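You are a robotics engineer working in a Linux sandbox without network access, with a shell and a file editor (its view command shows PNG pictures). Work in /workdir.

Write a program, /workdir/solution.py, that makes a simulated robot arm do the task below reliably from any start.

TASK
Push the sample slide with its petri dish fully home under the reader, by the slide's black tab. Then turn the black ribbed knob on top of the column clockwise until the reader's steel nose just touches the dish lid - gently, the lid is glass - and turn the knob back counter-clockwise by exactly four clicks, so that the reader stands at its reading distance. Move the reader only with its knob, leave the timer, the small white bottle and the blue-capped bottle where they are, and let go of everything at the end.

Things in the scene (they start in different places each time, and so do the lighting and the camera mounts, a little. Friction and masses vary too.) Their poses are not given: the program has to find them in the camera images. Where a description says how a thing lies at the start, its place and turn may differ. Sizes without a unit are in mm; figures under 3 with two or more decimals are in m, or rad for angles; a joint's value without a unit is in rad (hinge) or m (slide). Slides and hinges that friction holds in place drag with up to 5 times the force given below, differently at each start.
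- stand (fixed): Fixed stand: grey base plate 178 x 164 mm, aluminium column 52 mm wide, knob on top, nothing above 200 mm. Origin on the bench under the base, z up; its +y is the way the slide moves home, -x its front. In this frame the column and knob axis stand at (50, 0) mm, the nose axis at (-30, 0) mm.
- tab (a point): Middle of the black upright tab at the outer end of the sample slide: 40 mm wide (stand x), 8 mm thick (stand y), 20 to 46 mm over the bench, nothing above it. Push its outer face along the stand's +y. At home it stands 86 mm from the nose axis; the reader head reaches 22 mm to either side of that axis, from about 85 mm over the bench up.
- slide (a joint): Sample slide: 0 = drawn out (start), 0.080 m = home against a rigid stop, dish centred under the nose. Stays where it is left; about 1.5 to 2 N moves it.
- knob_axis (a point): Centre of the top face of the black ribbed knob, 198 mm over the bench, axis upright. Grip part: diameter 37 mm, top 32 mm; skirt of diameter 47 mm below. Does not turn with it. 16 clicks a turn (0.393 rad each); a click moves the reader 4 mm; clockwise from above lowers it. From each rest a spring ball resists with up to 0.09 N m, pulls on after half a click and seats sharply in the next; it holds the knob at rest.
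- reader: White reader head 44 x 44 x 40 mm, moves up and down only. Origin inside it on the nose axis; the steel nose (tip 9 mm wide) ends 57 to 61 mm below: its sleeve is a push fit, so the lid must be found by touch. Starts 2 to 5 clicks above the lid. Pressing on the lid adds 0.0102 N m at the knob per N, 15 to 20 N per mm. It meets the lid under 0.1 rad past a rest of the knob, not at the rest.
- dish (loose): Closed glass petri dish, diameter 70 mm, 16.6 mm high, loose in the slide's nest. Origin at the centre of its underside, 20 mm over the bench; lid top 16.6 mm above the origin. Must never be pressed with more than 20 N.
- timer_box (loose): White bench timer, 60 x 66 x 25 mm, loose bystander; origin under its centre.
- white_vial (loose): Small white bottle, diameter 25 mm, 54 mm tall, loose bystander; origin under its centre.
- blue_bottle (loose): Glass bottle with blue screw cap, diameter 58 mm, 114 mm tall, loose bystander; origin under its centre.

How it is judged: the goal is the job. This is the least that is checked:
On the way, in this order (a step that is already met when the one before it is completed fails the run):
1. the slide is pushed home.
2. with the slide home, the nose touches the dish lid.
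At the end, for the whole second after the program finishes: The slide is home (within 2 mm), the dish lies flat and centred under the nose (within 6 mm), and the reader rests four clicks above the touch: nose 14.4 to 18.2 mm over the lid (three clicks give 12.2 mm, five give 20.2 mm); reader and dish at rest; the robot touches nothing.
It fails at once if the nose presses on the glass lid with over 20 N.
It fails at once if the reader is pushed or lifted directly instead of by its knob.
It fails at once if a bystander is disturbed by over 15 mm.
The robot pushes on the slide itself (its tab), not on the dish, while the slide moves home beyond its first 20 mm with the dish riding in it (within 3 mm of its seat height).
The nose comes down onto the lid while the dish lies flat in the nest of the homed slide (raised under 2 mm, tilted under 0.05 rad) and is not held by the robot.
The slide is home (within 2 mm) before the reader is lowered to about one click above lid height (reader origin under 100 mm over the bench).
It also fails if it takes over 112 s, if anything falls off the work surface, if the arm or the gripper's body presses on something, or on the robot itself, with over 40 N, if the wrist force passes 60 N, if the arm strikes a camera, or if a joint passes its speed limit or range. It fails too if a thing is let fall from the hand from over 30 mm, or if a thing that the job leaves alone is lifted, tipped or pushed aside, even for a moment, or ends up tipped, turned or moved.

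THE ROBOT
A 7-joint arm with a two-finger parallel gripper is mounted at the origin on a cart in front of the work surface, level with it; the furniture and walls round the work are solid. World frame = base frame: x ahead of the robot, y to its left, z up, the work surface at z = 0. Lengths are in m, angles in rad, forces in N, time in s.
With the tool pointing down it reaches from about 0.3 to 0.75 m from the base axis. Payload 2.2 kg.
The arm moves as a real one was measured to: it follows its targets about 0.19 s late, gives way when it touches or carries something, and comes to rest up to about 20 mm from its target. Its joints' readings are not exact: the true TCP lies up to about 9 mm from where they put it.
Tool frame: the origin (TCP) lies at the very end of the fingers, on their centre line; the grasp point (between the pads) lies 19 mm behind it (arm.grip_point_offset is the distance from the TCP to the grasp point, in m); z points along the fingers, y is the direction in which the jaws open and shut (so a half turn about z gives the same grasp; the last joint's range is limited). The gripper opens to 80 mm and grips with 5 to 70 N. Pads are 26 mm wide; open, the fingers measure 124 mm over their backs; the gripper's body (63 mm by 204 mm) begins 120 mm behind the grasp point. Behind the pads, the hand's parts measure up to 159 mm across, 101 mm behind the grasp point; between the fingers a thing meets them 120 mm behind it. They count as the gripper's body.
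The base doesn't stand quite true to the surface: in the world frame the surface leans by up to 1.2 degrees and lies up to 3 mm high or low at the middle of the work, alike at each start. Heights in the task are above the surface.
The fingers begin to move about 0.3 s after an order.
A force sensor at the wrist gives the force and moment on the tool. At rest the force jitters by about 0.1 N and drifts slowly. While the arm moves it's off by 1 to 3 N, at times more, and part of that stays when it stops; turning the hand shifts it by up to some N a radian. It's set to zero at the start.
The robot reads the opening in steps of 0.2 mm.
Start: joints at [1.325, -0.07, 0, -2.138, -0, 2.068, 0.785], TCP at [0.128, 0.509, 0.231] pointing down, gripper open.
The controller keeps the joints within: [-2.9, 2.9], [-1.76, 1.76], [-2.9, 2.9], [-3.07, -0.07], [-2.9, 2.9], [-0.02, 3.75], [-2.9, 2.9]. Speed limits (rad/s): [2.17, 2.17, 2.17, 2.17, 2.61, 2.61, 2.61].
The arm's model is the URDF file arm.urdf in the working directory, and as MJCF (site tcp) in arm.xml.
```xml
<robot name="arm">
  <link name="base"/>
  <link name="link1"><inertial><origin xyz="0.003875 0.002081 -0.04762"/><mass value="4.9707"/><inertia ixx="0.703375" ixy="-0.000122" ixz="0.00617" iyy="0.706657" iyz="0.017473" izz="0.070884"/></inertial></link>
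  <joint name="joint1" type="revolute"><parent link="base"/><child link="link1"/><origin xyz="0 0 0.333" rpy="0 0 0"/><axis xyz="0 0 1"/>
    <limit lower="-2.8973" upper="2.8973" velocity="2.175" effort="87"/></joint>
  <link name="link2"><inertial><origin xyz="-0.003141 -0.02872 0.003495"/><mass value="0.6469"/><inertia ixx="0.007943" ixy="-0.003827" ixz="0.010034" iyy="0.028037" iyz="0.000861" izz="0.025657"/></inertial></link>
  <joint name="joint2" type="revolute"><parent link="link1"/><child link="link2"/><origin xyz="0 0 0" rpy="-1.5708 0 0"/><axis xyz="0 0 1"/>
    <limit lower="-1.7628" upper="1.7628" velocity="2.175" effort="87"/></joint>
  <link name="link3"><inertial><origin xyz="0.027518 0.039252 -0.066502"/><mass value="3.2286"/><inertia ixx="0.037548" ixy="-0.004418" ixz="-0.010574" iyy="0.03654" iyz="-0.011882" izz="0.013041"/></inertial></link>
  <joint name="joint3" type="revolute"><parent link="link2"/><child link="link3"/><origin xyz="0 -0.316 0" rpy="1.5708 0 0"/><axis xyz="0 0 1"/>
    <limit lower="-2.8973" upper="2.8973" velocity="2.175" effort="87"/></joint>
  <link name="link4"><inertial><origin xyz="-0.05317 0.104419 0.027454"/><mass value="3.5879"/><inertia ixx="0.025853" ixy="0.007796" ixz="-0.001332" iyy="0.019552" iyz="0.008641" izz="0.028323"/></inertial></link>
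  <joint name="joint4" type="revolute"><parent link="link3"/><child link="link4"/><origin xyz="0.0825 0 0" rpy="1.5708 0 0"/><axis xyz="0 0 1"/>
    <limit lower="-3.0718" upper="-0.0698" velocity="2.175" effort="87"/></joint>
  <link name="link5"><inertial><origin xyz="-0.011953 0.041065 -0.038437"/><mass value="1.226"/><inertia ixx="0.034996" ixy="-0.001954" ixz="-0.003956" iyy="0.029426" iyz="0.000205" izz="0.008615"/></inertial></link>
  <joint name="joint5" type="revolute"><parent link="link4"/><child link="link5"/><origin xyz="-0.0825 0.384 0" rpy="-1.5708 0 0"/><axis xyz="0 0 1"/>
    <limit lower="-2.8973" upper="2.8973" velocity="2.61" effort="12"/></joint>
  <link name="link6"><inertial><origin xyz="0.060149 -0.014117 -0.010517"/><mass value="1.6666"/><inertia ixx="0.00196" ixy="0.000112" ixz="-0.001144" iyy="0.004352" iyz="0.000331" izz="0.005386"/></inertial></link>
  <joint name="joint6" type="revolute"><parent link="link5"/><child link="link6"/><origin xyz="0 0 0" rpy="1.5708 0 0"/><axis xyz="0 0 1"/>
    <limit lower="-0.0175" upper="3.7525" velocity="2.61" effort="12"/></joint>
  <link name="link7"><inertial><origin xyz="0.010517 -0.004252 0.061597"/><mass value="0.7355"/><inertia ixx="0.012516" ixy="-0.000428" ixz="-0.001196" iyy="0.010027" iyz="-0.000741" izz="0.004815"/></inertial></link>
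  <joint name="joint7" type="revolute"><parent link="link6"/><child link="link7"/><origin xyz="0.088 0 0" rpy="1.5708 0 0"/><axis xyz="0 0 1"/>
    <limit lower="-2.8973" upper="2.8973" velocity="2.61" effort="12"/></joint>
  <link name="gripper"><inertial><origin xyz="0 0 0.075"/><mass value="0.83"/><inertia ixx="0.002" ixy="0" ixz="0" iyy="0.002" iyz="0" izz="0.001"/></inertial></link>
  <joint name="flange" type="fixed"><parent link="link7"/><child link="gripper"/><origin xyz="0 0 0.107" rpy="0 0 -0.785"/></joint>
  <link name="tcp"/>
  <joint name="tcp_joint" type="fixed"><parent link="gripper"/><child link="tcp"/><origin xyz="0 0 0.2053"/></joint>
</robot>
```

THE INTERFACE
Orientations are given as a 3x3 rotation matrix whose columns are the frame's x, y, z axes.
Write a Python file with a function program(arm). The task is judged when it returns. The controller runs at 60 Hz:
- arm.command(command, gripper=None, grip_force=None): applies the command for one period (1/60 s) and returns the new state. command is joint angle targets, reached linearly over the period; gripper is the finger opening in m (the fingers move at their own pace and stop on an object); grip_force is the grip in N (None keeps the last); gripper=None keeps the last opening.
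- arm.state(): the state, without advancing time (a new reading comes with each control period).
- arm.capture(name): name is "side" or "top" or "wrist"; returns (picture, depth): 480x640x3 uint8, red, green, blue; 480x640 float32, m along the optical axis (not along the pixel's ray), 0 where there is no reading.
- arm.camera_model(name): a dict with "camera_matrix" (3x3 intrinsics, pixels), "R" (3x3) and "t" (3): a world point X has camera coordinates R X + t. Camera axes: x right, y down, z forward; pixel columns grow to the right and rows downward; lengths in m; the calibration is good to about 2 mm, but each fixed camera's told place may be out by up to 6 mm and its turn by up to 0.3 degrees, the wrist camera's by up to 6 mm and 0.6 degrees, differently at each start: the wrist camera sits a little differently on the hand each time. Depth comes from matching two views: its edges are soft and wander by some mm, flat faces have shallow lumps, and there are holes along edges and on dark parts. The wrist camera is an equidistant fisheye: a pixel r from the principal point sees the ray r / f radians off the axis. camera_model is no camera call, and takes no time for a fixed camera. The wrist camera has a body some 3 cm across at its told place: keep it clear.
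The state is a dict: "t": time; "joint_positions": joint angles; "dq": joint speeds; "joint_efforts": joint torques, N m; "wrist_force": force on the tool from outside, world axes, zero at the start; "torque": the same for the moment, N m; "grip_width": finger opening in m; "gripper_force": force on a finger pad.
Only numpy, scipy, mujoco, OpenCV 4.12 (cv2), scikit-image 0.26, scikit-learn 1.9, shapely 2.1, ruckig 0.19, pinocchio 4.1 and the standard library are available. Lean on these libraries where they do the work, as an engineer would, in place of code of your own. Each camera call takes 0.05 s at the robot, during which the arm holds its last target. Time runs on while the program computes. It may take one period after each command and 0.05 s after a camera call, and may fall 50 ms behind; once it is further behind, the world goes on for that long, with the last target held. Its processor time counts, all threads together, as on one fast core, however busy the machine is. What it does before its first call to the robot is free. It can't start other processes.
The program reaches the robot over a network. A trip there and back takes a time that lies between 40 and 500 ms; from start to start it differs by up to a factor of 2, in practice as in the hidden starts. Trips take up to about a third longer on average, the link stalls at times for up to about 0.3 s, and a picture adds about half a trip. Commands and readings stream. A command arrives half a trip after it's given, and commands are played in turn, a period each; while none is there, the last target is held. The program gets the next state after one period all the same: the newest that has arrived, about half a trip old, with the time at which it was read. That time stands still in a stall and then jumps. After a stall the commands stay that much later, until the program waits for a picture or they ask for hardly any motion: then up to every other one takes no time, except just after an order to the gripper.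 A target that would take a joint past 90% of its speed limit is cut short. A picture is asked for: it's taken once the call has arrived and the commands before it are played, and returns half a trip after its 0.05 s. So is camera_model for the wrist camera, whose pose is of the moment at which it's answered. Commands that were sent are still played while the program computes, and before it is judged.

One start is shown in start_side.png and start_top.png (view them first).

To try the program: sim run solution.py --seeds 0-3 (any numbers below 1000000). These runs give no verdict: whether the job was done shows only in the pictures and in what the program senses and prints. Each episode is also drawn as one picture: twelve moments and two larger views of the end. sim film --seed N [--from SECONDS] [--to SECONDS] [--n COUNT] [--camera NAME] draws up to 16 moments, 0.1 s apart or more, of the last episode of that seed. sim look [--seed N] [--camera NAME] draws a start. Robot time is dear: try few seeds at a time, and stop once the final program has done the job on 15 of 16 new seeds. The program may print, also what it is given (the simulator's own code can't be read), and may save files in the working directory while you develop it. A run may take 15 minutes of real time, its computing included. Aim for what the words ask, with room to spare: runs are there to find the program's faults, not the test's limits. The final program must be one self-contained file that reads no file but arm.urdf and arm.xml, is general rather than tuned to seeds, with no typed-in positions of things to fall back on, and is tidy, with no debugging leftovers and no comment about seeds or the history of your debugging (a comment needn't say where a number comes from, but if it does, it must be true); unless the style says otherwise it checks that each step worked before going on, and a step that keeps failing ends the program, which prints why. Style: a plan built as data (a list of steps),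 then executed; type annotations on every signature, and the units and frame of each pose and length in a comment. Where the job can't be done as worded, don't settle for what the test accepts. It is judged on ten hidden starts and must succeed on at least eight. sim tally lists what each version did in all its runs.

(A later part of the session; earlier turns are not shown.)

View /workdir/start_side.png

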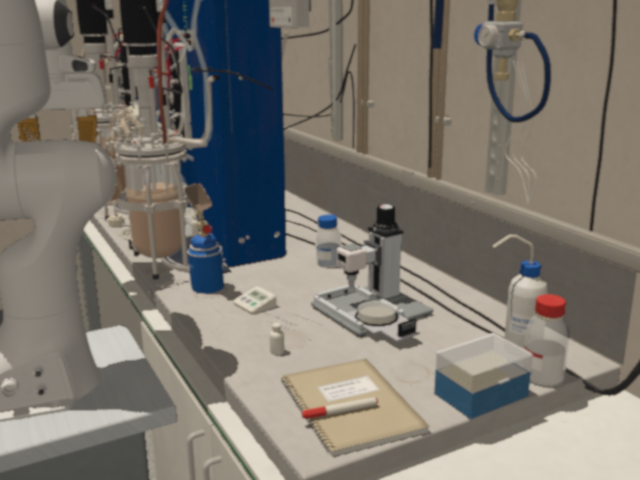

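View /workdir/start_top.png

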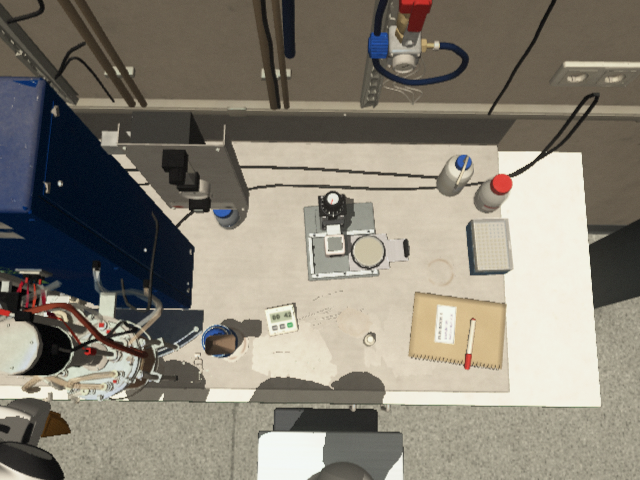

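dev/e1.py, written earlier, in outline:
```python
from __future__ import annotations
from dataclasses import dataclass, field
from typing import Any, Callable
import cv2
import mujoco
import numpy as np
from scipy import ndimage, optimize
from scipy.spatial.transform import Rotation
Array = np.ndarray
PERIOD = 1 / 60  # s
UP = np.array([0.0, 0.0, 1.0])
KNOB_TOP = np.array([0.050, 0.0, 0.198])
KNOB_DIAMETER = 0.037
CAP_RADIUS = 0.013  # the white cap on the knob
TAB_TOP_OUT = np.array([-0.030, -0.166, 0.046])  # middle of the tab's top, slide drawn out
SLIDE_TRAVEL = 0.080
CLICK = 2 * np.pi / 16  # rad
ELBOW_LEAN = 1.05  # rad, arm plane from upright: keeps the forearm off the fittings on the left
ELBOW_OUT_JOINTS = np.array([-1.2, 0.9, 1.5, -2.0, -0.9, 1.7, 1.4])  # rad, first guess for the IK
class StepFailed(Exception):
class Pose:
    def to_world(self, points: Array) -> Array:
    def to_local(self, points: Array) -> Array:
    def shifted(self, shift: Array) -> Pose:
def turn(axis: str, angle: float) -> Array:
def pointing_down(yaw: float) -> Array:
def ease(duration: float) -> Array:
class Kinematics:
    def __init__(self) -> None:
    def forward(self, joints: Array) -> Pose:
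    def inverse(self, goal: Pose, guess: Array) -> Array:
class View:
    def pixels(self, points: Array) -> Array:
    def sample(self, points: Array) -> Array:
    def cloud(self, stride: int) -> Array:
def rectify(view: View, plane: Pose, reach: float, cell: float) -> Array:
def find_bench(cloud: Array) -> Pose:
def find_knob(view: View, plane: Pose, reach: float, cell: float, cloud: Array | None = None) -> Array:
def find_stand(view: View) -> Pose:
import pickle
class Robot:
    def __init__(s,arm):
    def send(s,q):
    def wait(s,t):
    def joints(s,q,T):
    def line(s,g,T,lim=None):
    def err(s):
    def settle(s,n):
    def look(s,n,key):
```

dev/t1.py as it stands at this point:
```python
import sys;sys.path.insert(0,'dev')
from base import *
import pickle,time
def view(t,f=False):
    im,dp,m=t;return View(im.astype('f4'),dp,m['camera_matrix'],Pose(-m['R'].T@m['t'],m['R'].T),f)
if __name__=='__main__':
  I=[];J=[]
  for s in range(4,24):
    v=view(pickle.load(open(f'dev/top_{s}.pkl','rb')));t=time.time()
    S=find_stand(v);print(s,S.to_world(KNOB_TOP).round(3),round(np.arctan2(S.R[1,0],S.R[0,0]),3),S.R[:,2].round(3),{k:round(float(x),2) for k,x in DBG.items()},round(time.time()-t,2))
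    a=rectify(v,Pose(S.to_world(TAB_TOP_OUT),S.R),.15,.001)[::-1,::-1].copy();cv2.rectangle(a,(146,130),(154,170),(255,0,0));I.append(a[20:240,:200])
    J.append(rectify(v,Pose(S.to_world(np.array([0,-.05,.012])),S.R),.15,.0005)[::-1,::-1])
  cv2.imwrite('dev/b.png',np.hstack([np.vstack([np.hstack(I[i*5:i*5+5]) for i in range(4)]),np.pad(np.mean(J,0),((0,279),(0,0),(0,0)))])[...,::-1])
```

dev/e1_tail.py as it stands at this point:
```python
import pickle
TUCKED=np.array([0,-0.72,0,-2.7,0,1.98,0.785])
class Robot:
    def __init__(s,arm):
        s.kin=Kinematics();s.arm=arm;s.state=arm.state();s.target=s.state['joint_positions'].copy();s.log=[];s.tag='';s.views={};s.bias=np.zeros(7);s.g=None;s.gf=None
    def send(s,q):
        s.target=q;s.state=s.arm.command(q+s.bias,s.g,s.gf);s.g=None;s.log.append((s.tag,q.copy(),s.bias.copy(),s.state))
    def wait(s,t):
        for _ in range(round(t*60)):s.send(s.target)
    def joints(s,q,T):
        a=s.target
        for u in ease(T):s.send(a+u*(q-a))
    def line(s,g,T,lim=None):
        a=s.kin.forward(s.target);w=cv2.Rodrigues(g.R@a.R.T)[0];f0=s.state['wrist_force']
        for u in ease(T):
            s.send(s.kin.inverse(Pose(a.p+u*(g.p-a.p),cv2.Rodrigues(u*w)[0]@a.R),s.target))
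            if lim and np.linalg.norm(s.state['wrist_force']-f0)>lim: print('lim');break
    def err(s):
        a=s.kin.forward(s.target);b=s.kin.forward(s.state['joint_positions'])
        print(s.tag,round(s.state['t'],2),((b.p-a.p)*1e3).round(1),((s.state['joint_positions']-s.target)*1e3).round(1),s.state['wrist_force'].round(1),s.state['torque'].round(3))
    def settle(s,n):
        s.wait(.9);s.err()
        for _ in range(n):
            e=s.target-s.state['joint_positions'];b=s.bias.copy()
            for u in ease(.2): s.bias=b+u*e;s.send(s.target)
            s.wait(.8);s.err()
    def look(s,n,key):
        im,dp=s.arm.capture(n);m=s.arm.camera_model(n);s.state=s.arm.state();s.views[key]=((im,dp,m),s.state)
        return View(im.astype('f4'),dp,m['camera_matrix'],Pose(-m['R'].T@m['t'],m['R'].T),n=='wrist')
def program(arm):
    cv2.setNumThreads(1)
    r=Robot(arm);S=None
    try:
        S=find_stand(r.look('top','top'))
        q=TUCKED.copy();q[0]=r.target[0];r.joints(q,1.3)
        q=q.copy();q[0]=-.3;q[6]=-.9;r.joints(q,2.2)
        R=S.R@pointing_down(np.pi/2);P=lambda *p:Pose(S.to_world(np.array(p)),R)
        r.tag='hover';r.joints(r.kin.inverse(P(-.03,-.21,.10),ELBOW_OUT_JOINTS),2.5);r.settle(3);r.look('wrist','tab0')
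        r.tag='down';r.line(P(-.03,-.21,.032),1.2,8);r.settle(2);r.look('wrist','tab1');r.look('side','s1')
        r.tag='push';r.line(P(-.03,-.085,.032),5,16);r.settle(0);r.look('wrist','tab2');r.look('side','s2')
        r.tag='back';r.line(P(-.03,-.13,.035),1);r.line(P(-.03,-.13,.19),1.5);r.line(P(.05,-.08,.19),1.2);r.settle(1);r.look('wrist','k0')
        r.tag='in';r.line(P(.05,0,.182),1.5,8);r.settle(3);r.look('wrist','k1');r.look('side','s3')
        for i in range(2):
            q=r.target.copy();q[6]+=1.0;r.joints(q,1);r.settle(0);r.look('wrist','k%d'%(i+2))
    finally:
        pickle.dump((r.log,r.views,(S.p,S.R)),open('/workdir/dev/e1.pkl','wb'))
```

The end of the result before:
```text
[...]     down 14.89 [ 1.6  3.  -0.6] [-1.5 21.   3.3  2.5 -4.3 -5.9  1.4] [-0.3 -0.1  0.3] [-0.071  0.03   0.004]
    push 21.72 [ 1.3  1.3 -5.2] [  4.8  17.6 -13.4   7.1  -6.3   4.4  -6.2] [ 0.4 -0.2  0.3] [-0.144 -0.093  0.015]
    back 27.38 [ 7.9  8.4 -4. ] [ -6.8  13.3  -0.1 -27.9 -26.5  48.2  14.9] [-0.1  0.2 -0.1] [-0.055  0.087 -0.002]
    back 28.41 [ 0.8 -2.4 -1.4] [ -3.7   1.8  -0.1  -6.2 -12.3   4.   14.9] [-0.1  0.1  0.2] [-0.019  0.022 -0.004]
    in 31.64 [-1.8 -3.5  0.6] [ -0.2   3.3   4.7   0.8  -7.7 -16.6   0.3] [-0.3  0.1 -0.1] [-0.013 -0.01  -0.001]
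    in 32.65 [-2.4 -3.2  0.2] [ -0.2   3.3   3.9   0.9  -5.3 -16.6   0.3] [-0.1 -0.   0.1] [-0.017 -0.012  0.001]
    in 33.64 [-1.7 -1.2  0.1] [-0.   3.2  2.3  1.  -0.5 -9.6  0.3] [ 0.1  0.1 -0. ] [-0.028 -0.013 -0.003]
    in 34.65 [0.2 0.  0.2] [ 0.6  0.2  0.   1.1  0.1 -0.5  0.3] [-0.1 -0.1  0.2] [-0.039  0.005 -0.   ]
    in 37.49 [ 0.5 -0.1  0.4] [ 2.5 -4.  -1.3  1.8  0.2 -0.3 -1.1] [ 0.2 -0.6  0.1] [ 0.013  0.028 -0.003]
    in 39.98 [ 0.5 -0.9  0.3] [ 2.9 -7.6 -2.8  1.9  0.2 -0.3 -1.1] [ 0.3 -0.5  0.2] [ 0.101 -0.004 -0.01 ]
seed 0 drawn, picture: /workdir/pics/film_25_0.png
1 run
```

```bash
cd /workdir; cat > dev/pl.py <<'E'
import numpy as np,cv2
def plot(series,W=1500,H=300,title=''):
    im=np.full((H,W,3),255,'u1');X=np.concatenate([s[0] for s in series]);Y=np.concatenate([s[1] for s in series])
    x0,x1,y0,y1=X.min(),X.max(),Y.min(),Y.max()+1e-9
    f=lambda x,y:np.c_[60+(x-x0)/(x1-x0)*(W-70),H-20-(y-y0)/(y1-y0)*(H-30)].astype('i4')
    def tk(a,b,n):
        st=10**np.floor(np.log10((b-a)/n));st*=min(m for m in(1,2,5,10) if (b-a)/st/m<=n);return np.arange(np.ceil(a/st)*st,b,st)
    for x in tk(x0,x1,25):p=f(x,y0)[0];cv2.line(im,(p[0],0),tuple(p),(225,)*3);cv2.putText(im,'%g'%round(x,4),(p[0]-10,H-4),0,.4,0)
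    for y in tk(y0,y1,10):p=f(x0,y)[0];cv2.line(im,(W,p[1]),tuple(p),(225,)*3);cv2.putText(im,'%g'%round(y,4),(0,p[1]),0,.4,0)
    for s,c in zip(series,[(0,0,220),(0,150,0),(220,0,0),(0,150,220),(200,0,200),(150,150,0),(0,0,0)]*9):cv2.polylines(im,[f(s[0],s[1])],False,c)
    cv2.putText(im,title,(70,15),0,.5,0);return im
E
python3 - <<'E'
import sys;sys.path.insert(0,'dev')
from e1 import *;from pl import plot
log,V,S=pickle.load(open('dev/e1.pkl','rb'));k=Kinematics()
I=[V[n][0][0][...,::-1] for n in ['tab0','tab1','tab2','k0','k1','k3','s1','s2','s3']]
cv2.imwrite('dev/a.png',np.vstack([np.hstack(I[i*3:i*3+3]) for i in range(3)]))
L=[l for l in log if l[0] in('hover','down','push')];t=np.array([l[3]['t'] for l in L]);F=np.array([l[3]['wrist_force'] for l in L]);M=np.array([l[3]['torque'] for l in L])
S=Pose(*S);P=S.to_local(np.array([k.forward(l[3]['joint_positions']).p for l in L]));C=S.to_local(np.array([k.forward(l[1]).p for l in L]))
cv2.imwrite('dev/b.png',np.vstack([plot([(t,F[:,i]) for i in range(3)]),plot([(t,M[:,i]) for i in range(3)]),plot([(t,P[:,i]) for i in range(3)]+[(t,C[:,i]) for i in range(3)],H=600)]))
E
```

View /workdir/dev/a.png

View /workdir/dev/b.png

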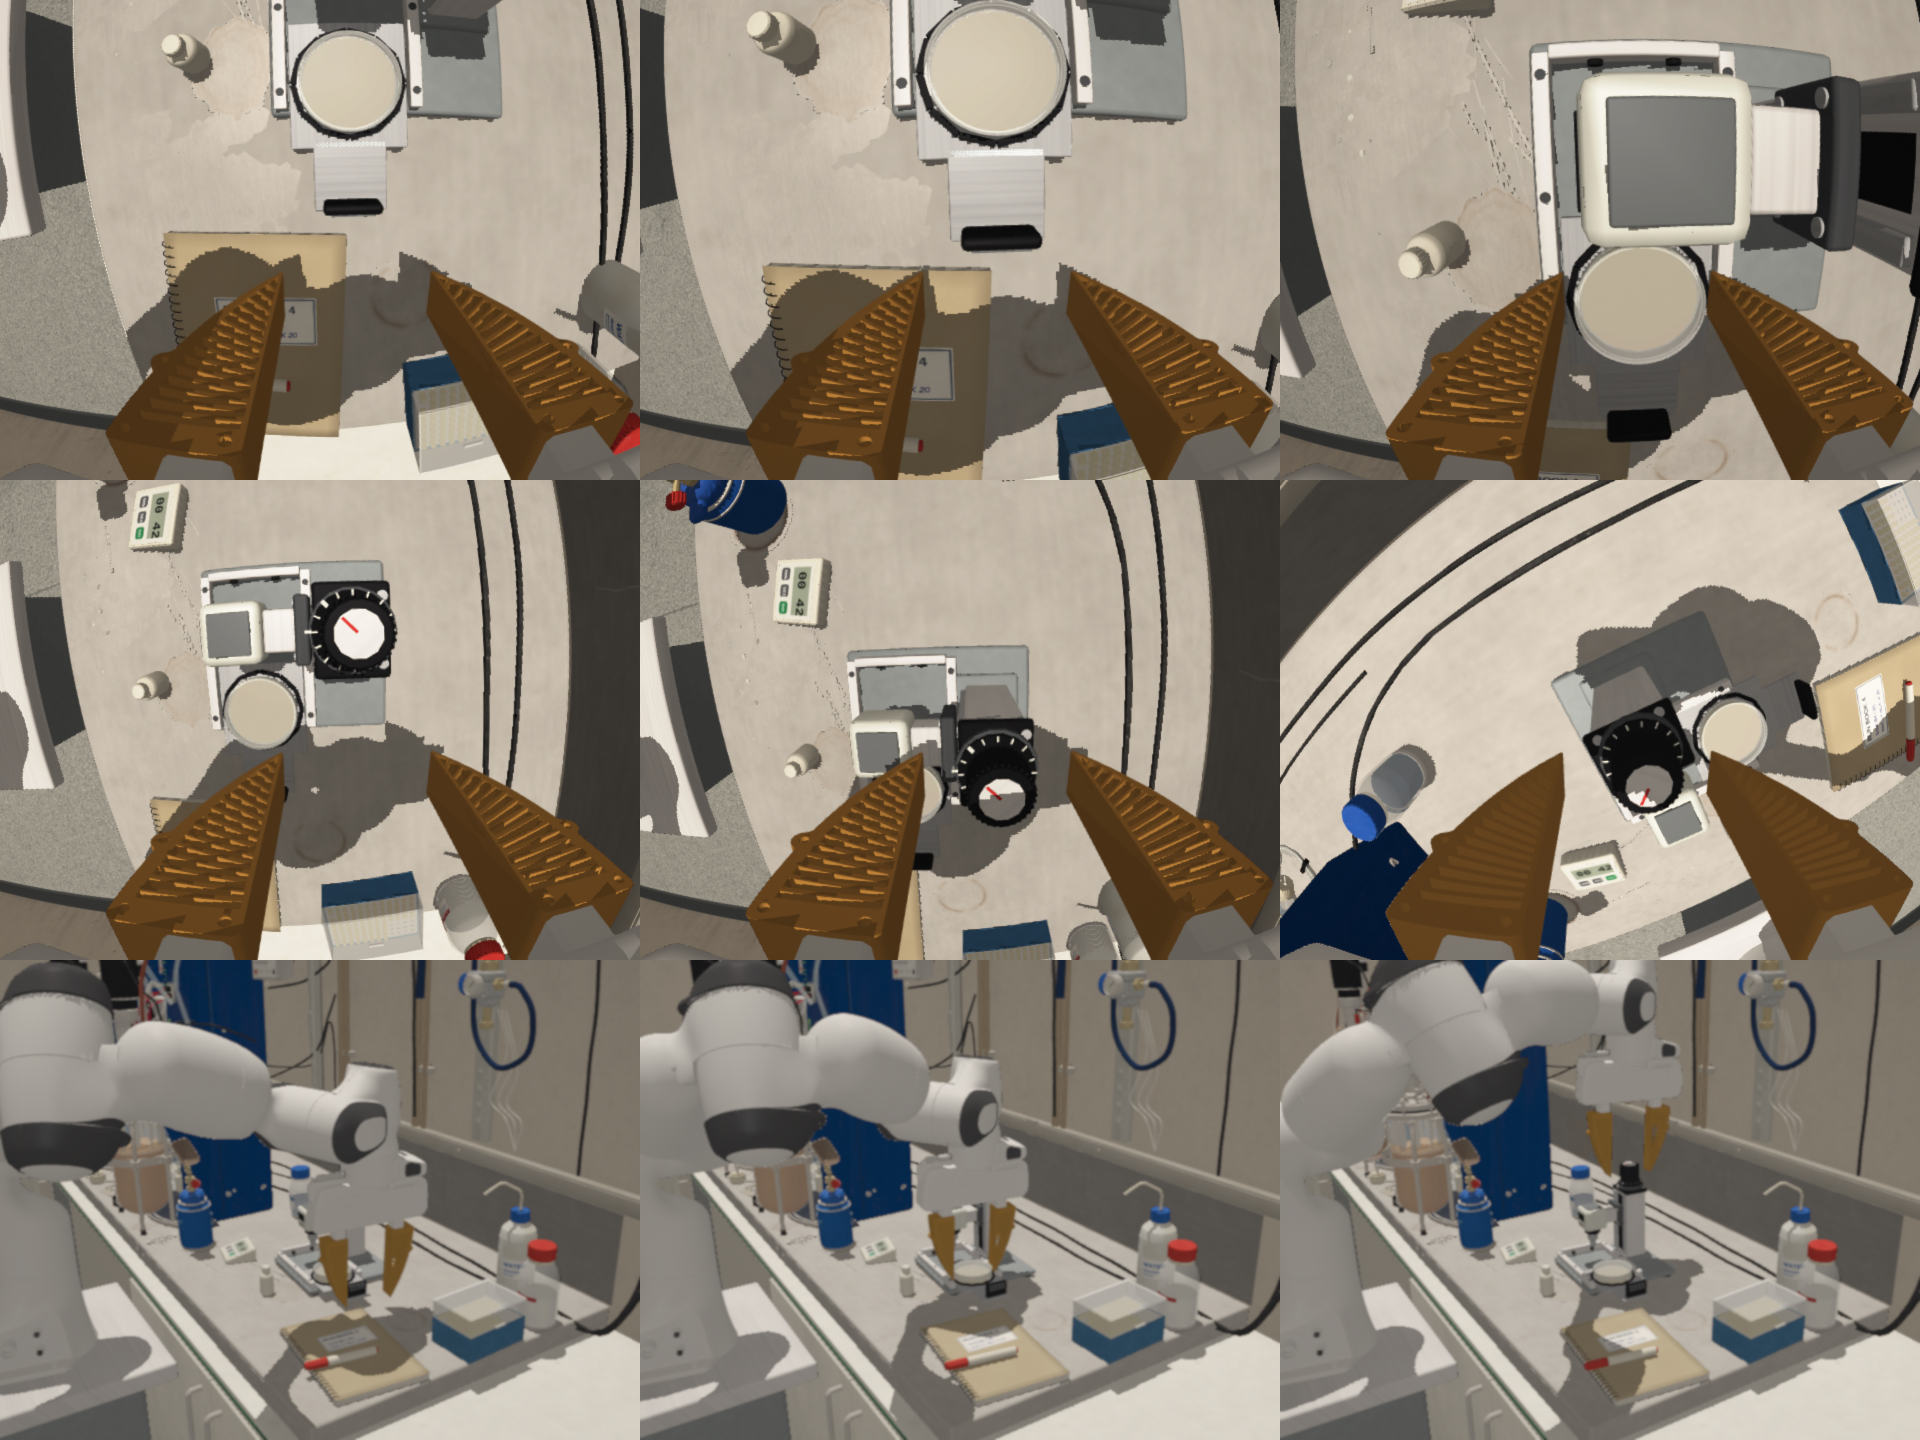

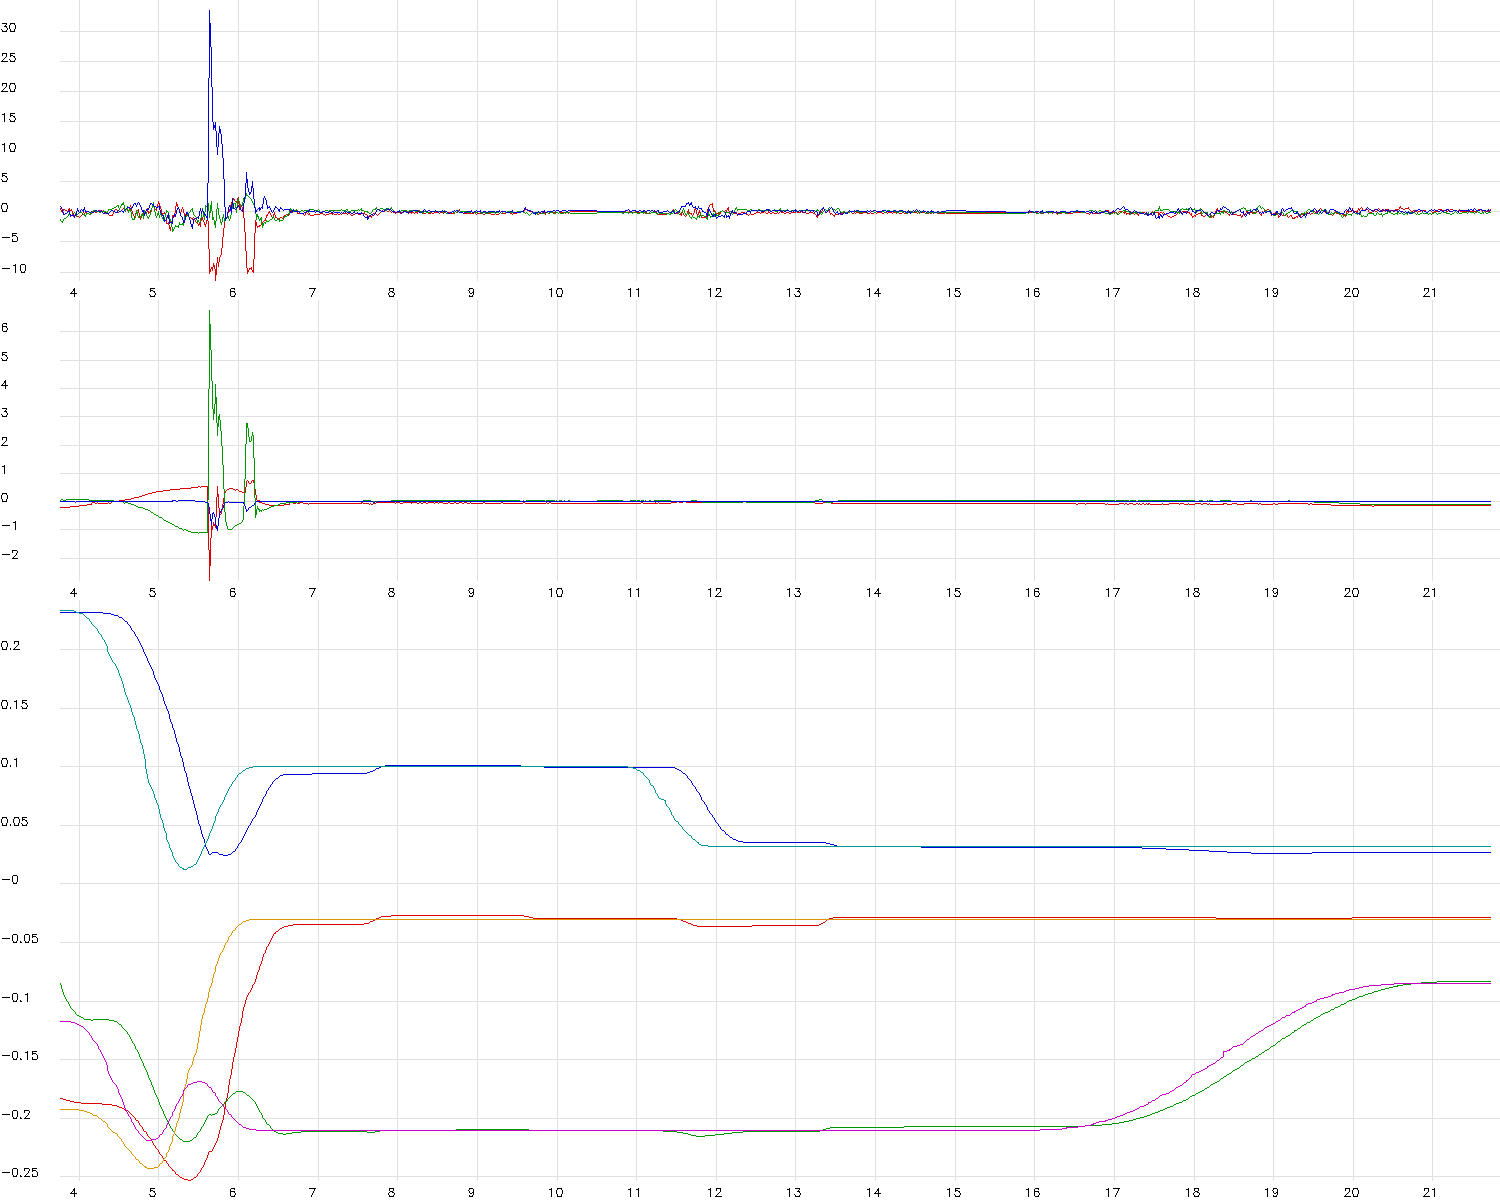

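```bash
cd /workdir; python3 - <<'E'
import sys;sys.path.insert(0,'dev')
from e1 import *;from pl import plot;from t1 import view
log,V,S=pickle.load(open('dev/e1.pkl','rb'));k=Kinematics();S=Pose(*S)
t=np.array([l[3]['t'] for l in log]);Q=np.array([l[3]['joint_positions'] for l in log]);C=np.array([l[1]+l[2] for l in log])
n=27;E=np.clip(C[:-n]-Q[n:],-.05,.05)
cv2.imwrite('dev/b.png',np.vstack([plot([(t[n:],E[:,j]),(t[n:],.02*np.tanh(np.gradient(Q[n:,j])*6000))],H=200,title=str(j+1)) for j in range(7)]))
I=[]
for n in ['tab0','tab1','k0','k1','k2','k3']:
    v=view(V[n][0],True);c=v.cloud(1);b=find_bench(c[::20]);L=S.to_local(c)
    print(n,S.to_local(b.p).round(4),b.R[:,2].round(4))
    if n[0]=='k':
        kk=S.to_local(find_knob(v,Pose(S.to_world(KNOB_TOP),S.R),.045,.0003));m=np.linalg.norm(L[:,:2]-kk[:2],axis=1)<.008;m&=L[:,2]>.17;print('  ',kk.round(4),DBG,m.sum(),np.percentile(L[m,2],[10,50,90]).round(4))
        I.append(rectify(v,Pose(S.to_world(KNOB_TOP),S.R),.04,.0002)[::-1,::-1])
    else:
        m=np.linalg.norm(L[:,:2]-[-.03,-.08],axis=1)<.025;print('  dish',np.percentile(L[m,2],[10,50,90]).round(4))
        I.append(rectify(v,Pose(S.to_world(TAB_TOP_OUT),S.R),.04,.0002)[::-1,::-1])
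cv2.imwrite('dev/a.png',np.vstack([np.hstack(I[:3]),np.hstack(I[3:])])[...,::-1].astype('u1'))
E
```

View /workdir/dev/a.png

View /workdir/dev/b.png

```text
tab0 [ 0.0106 -0.1406  0.0061] [0.0014 0.0377 0.9993]
  dish [0.0395 0.0407 0.0418]
tab1 [-0.0074 -0.1486  0.0059] [0.001  0.0373 0.9993]
  dish [0.0395 0.0405 0.0415]
k0 [ 0.0154 -0.0355  0.0084] [-0.0054  0.0376  0.9993]
   [ 0.0524 -0.0093  0.198 ] {'knob': np.float32(0.8231356), 'second': np.float32(0.23937954)} 951 [0.2043 0.2052 0.206 ]
k1 [0.0115 0.046  0.0084] [-0.0095  0.0356  0.9993]
   [ 0.0545 -0.0114  0.198 ] {'knob': np.float32(0.7407923), 'second': np.float32(0.37200487)} 654 [0.2065 0.2072 0.208 ]
k2 [0.0581 0.052  0.0094] [-0.0141  0.0278  0.9995]
Traceback (most recent call last):
  File "<stdin>", line 12, in <module>
IndexError: index -1 is out of bounds for axis 0 with size 0
```

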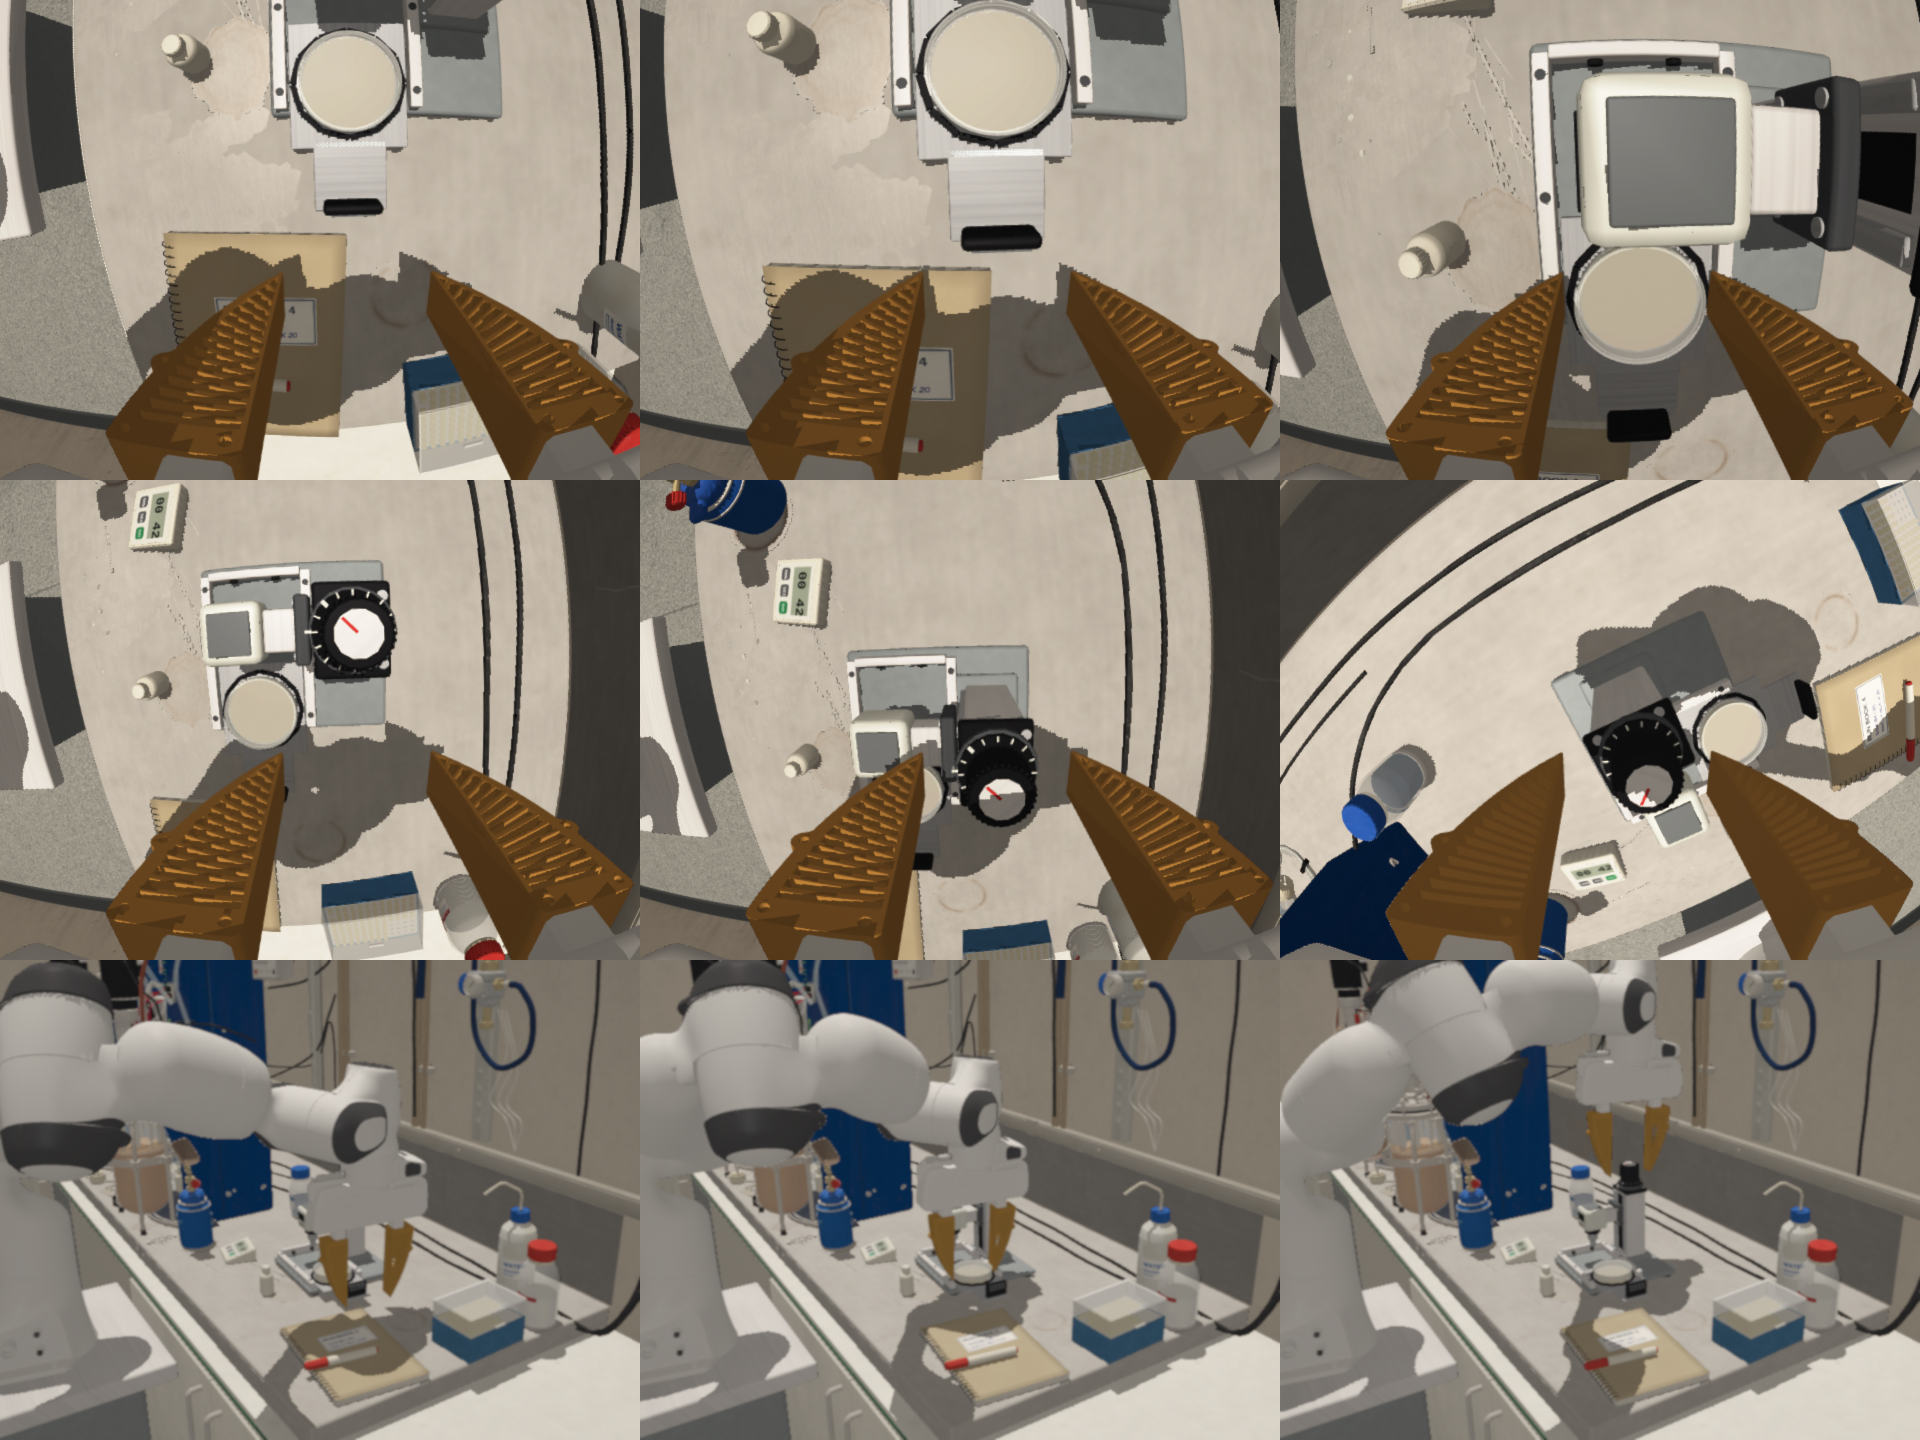

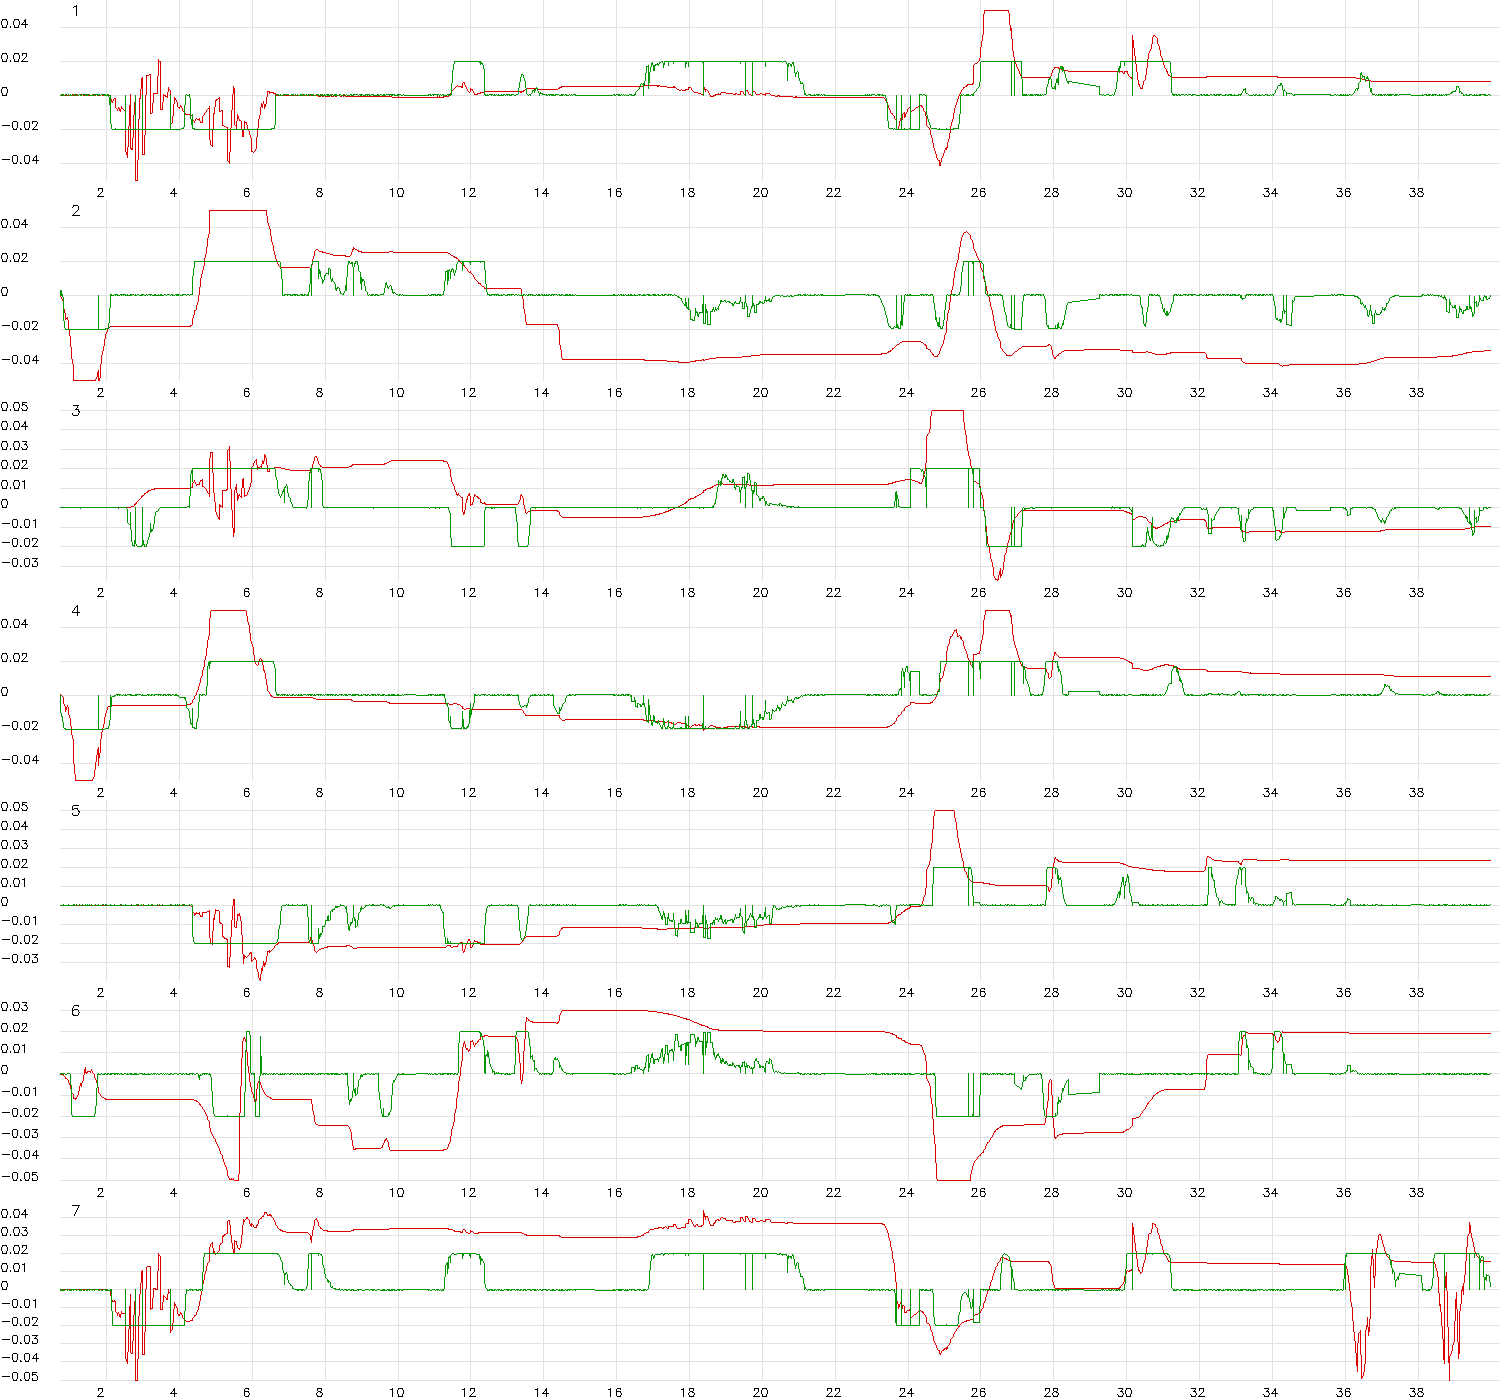

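```bash
cd /workdir; cat > dev/an1.py <<'E'
import sys;sys.path.insert(0,'dev')
from e1 import *;from pl import plot;from t1 import view
log,V,S=pickle.load(open('dev/e1.pkl','rb'));k=Kinematics();S=Pose(*S)
t=np.array([l[3]['t'] for l in log]);Q=np.array([l[3]['joint_positions'] for l in log]);C=np.array([l[1]+l[2] for l in log]);T=np.array([l[3]['joint_efforts'] for l in log]);dq=np.array([l[3]['dq'] for l in log])
G=[];J=[]
for q in Q:
    k.data.qpos[:]=q;mujoco.mj_forward(k.model,k.data);G.append(k.data.qfrc_bias.copy());a=np.zeros((6,7));mujoco.mj_jacBody(k.model,k.data,a[:3],a[3:],8);J.append(a)
G=np.array(G);J=np.array(J);X=T-G
m=np.array([i>30 and abs(C[i]-C[i-30]).max()<1e-4 and abs(dq[i]).max()<.005 for i in range(len(t))]);E=C-Q
def mod(w): return w[:7]*E[m]+np.einsum('nij,i,nik,nk->nj',J[m],np.repeat(w[7:9],3),J[m],E[m])
r=optimize.least_squares(lambda w:(mod(w)-X[m]).ravel(),np.ones(9));print(r.x.round(1),r.fun.reshape(-1,7).std(0).round(3),r.fun.reshape(-1,7).mean(0).round(3),X[m].std(0).round(2))
for j in range(7):print(j+1,[np.percentile(X[(s*dq[:,j]>.004)&(s*dq[:,j]<.1),j],[15,50,85]).round(2) for s in(1,-1)])
I=[]
for n in ['tab0','tab1','k0','k1','k2','k3']:
    v=view(V[n][0],True);c=v.cloud(1);L=S.to_local(c)
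    T_=k.forward(V[n][1]['joint_positions']);print('cam',T_.to_local(v.camera.p).round(4),(T_.R.T@v.camera.R)[:,2].round(4))
    out=((abs(L[:,0])>.11)|(L[:,1]>.08)|(L[:,1]<-.2))&(v.camera.to_local(c)[:,2]>.8*np.linalg.norm(c-v.camera.p,axis=1))
    b=find_bench(c[out][::10])
    print(n,S.to_local(b.p).round(4),b.R[:,2].round(4))
    z=np.zeros((480,640));z[v.depth>0]=L[:,2]
    Z=cv2.resize(cv2.applyColorMap(np.clip((z+.015)/.05*255,0,255).astype('u1'),cv2.COLORMAP_TURBO)[...,::-1],(535,401))
    I.append(np.hstack([rectify(v,Pose(S.to_world((KNOB_TOP if n[0]=='k' else TAB_TOP_OUT)+[0,0,.007]),S.R),.04,.0002)[::-1,::-1],Z]))
cv2.imwrite('dev/a.png',np.vstack([np.hstack(I[i:i+2]) for i in (0,2,4)])[...,::-1].astype('u1'))
E
python3 dev/an1.py
```

View /workdir/dev/a.png

```text
[ 46.   34.9  50.1  20.1  37.   25.6   9.7 461.7  10.1] [0.058 0.101 0.067 0.052 0.052 0.05  0.028] [ 0.028  0.109 -0.017  0.224  0.021  0.039 -0.008] [0.2  0.88 0.8  0.83 0.7  0.64 0.07]
1 [array([1.04, 1.14, 1.3 ]), array([-1.2 , -0.18,  0.79])]
2 [array([0.  , 0.34, 0.66]), array([-1.93, -1.74, -1.57])]
3 [array([1.86, 2.58, 2.73]), array([-0.35,  0.62,  0.86])]
4 [array([-0.15,  0.45,  0.75]), array([-1.29, -1.2 , -1.02])]
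5 [array([0.72, 0.8 , 0.82]), array([-0.71, -0.69, -0.66])]
6 [array([0.85, 0.89, 0.91]), array([-0.9 , -0.85, -0.74])]
7 [array([0.44, 0.46, 0.47]), array([-0.47, -0.46, -0.44])]
cam [ 0.0846 -0.0156 -0.187 ] [-2.806e-01 -6.000e-04  9.598e-01]
tab0 [-0.0404 -0.183   0.007 ] [0.0022 0.0396 0.9992]
cam [ 0.0846 -0.0156 -0.187 ] [-2.806e-01 -6.000e-04  9.598e-01]
tab1 [-0.0713 -0.1878  0.0067] [0.0014 0.039  0.9992]
cam [ 0.0846 -0.0156 -0.187 ] [-2.806e-01 -6.000e-04  9.598e-01]
k0 [ 0.0411 -0.0583  0.0091] [-0.0057  0.0379  0.9993]
cam [ 0.0846 -0.0156 -0.187 ] [-2.806e-01 -6.000e-04  9.598e-01]
k1 [0.0293 0.0389 0.0087] [-0.0095  0.0357  0.9993]
cam [ 0.0846 -0.0156 -0.187 ] [-2.805e-01 -6.000e-04  9.598e-01]
k2 [0.0591 0.0507 0.0095] [-0.014   0.0279  0.9995]
cam [ 0.0846 -0.0156 -0.187 ] [-2.805e-01 -6.000e-04  9.598e-01]
k3 [0.0799 0.041  0.0104] [-0.023   0.0271  0.9994]
```

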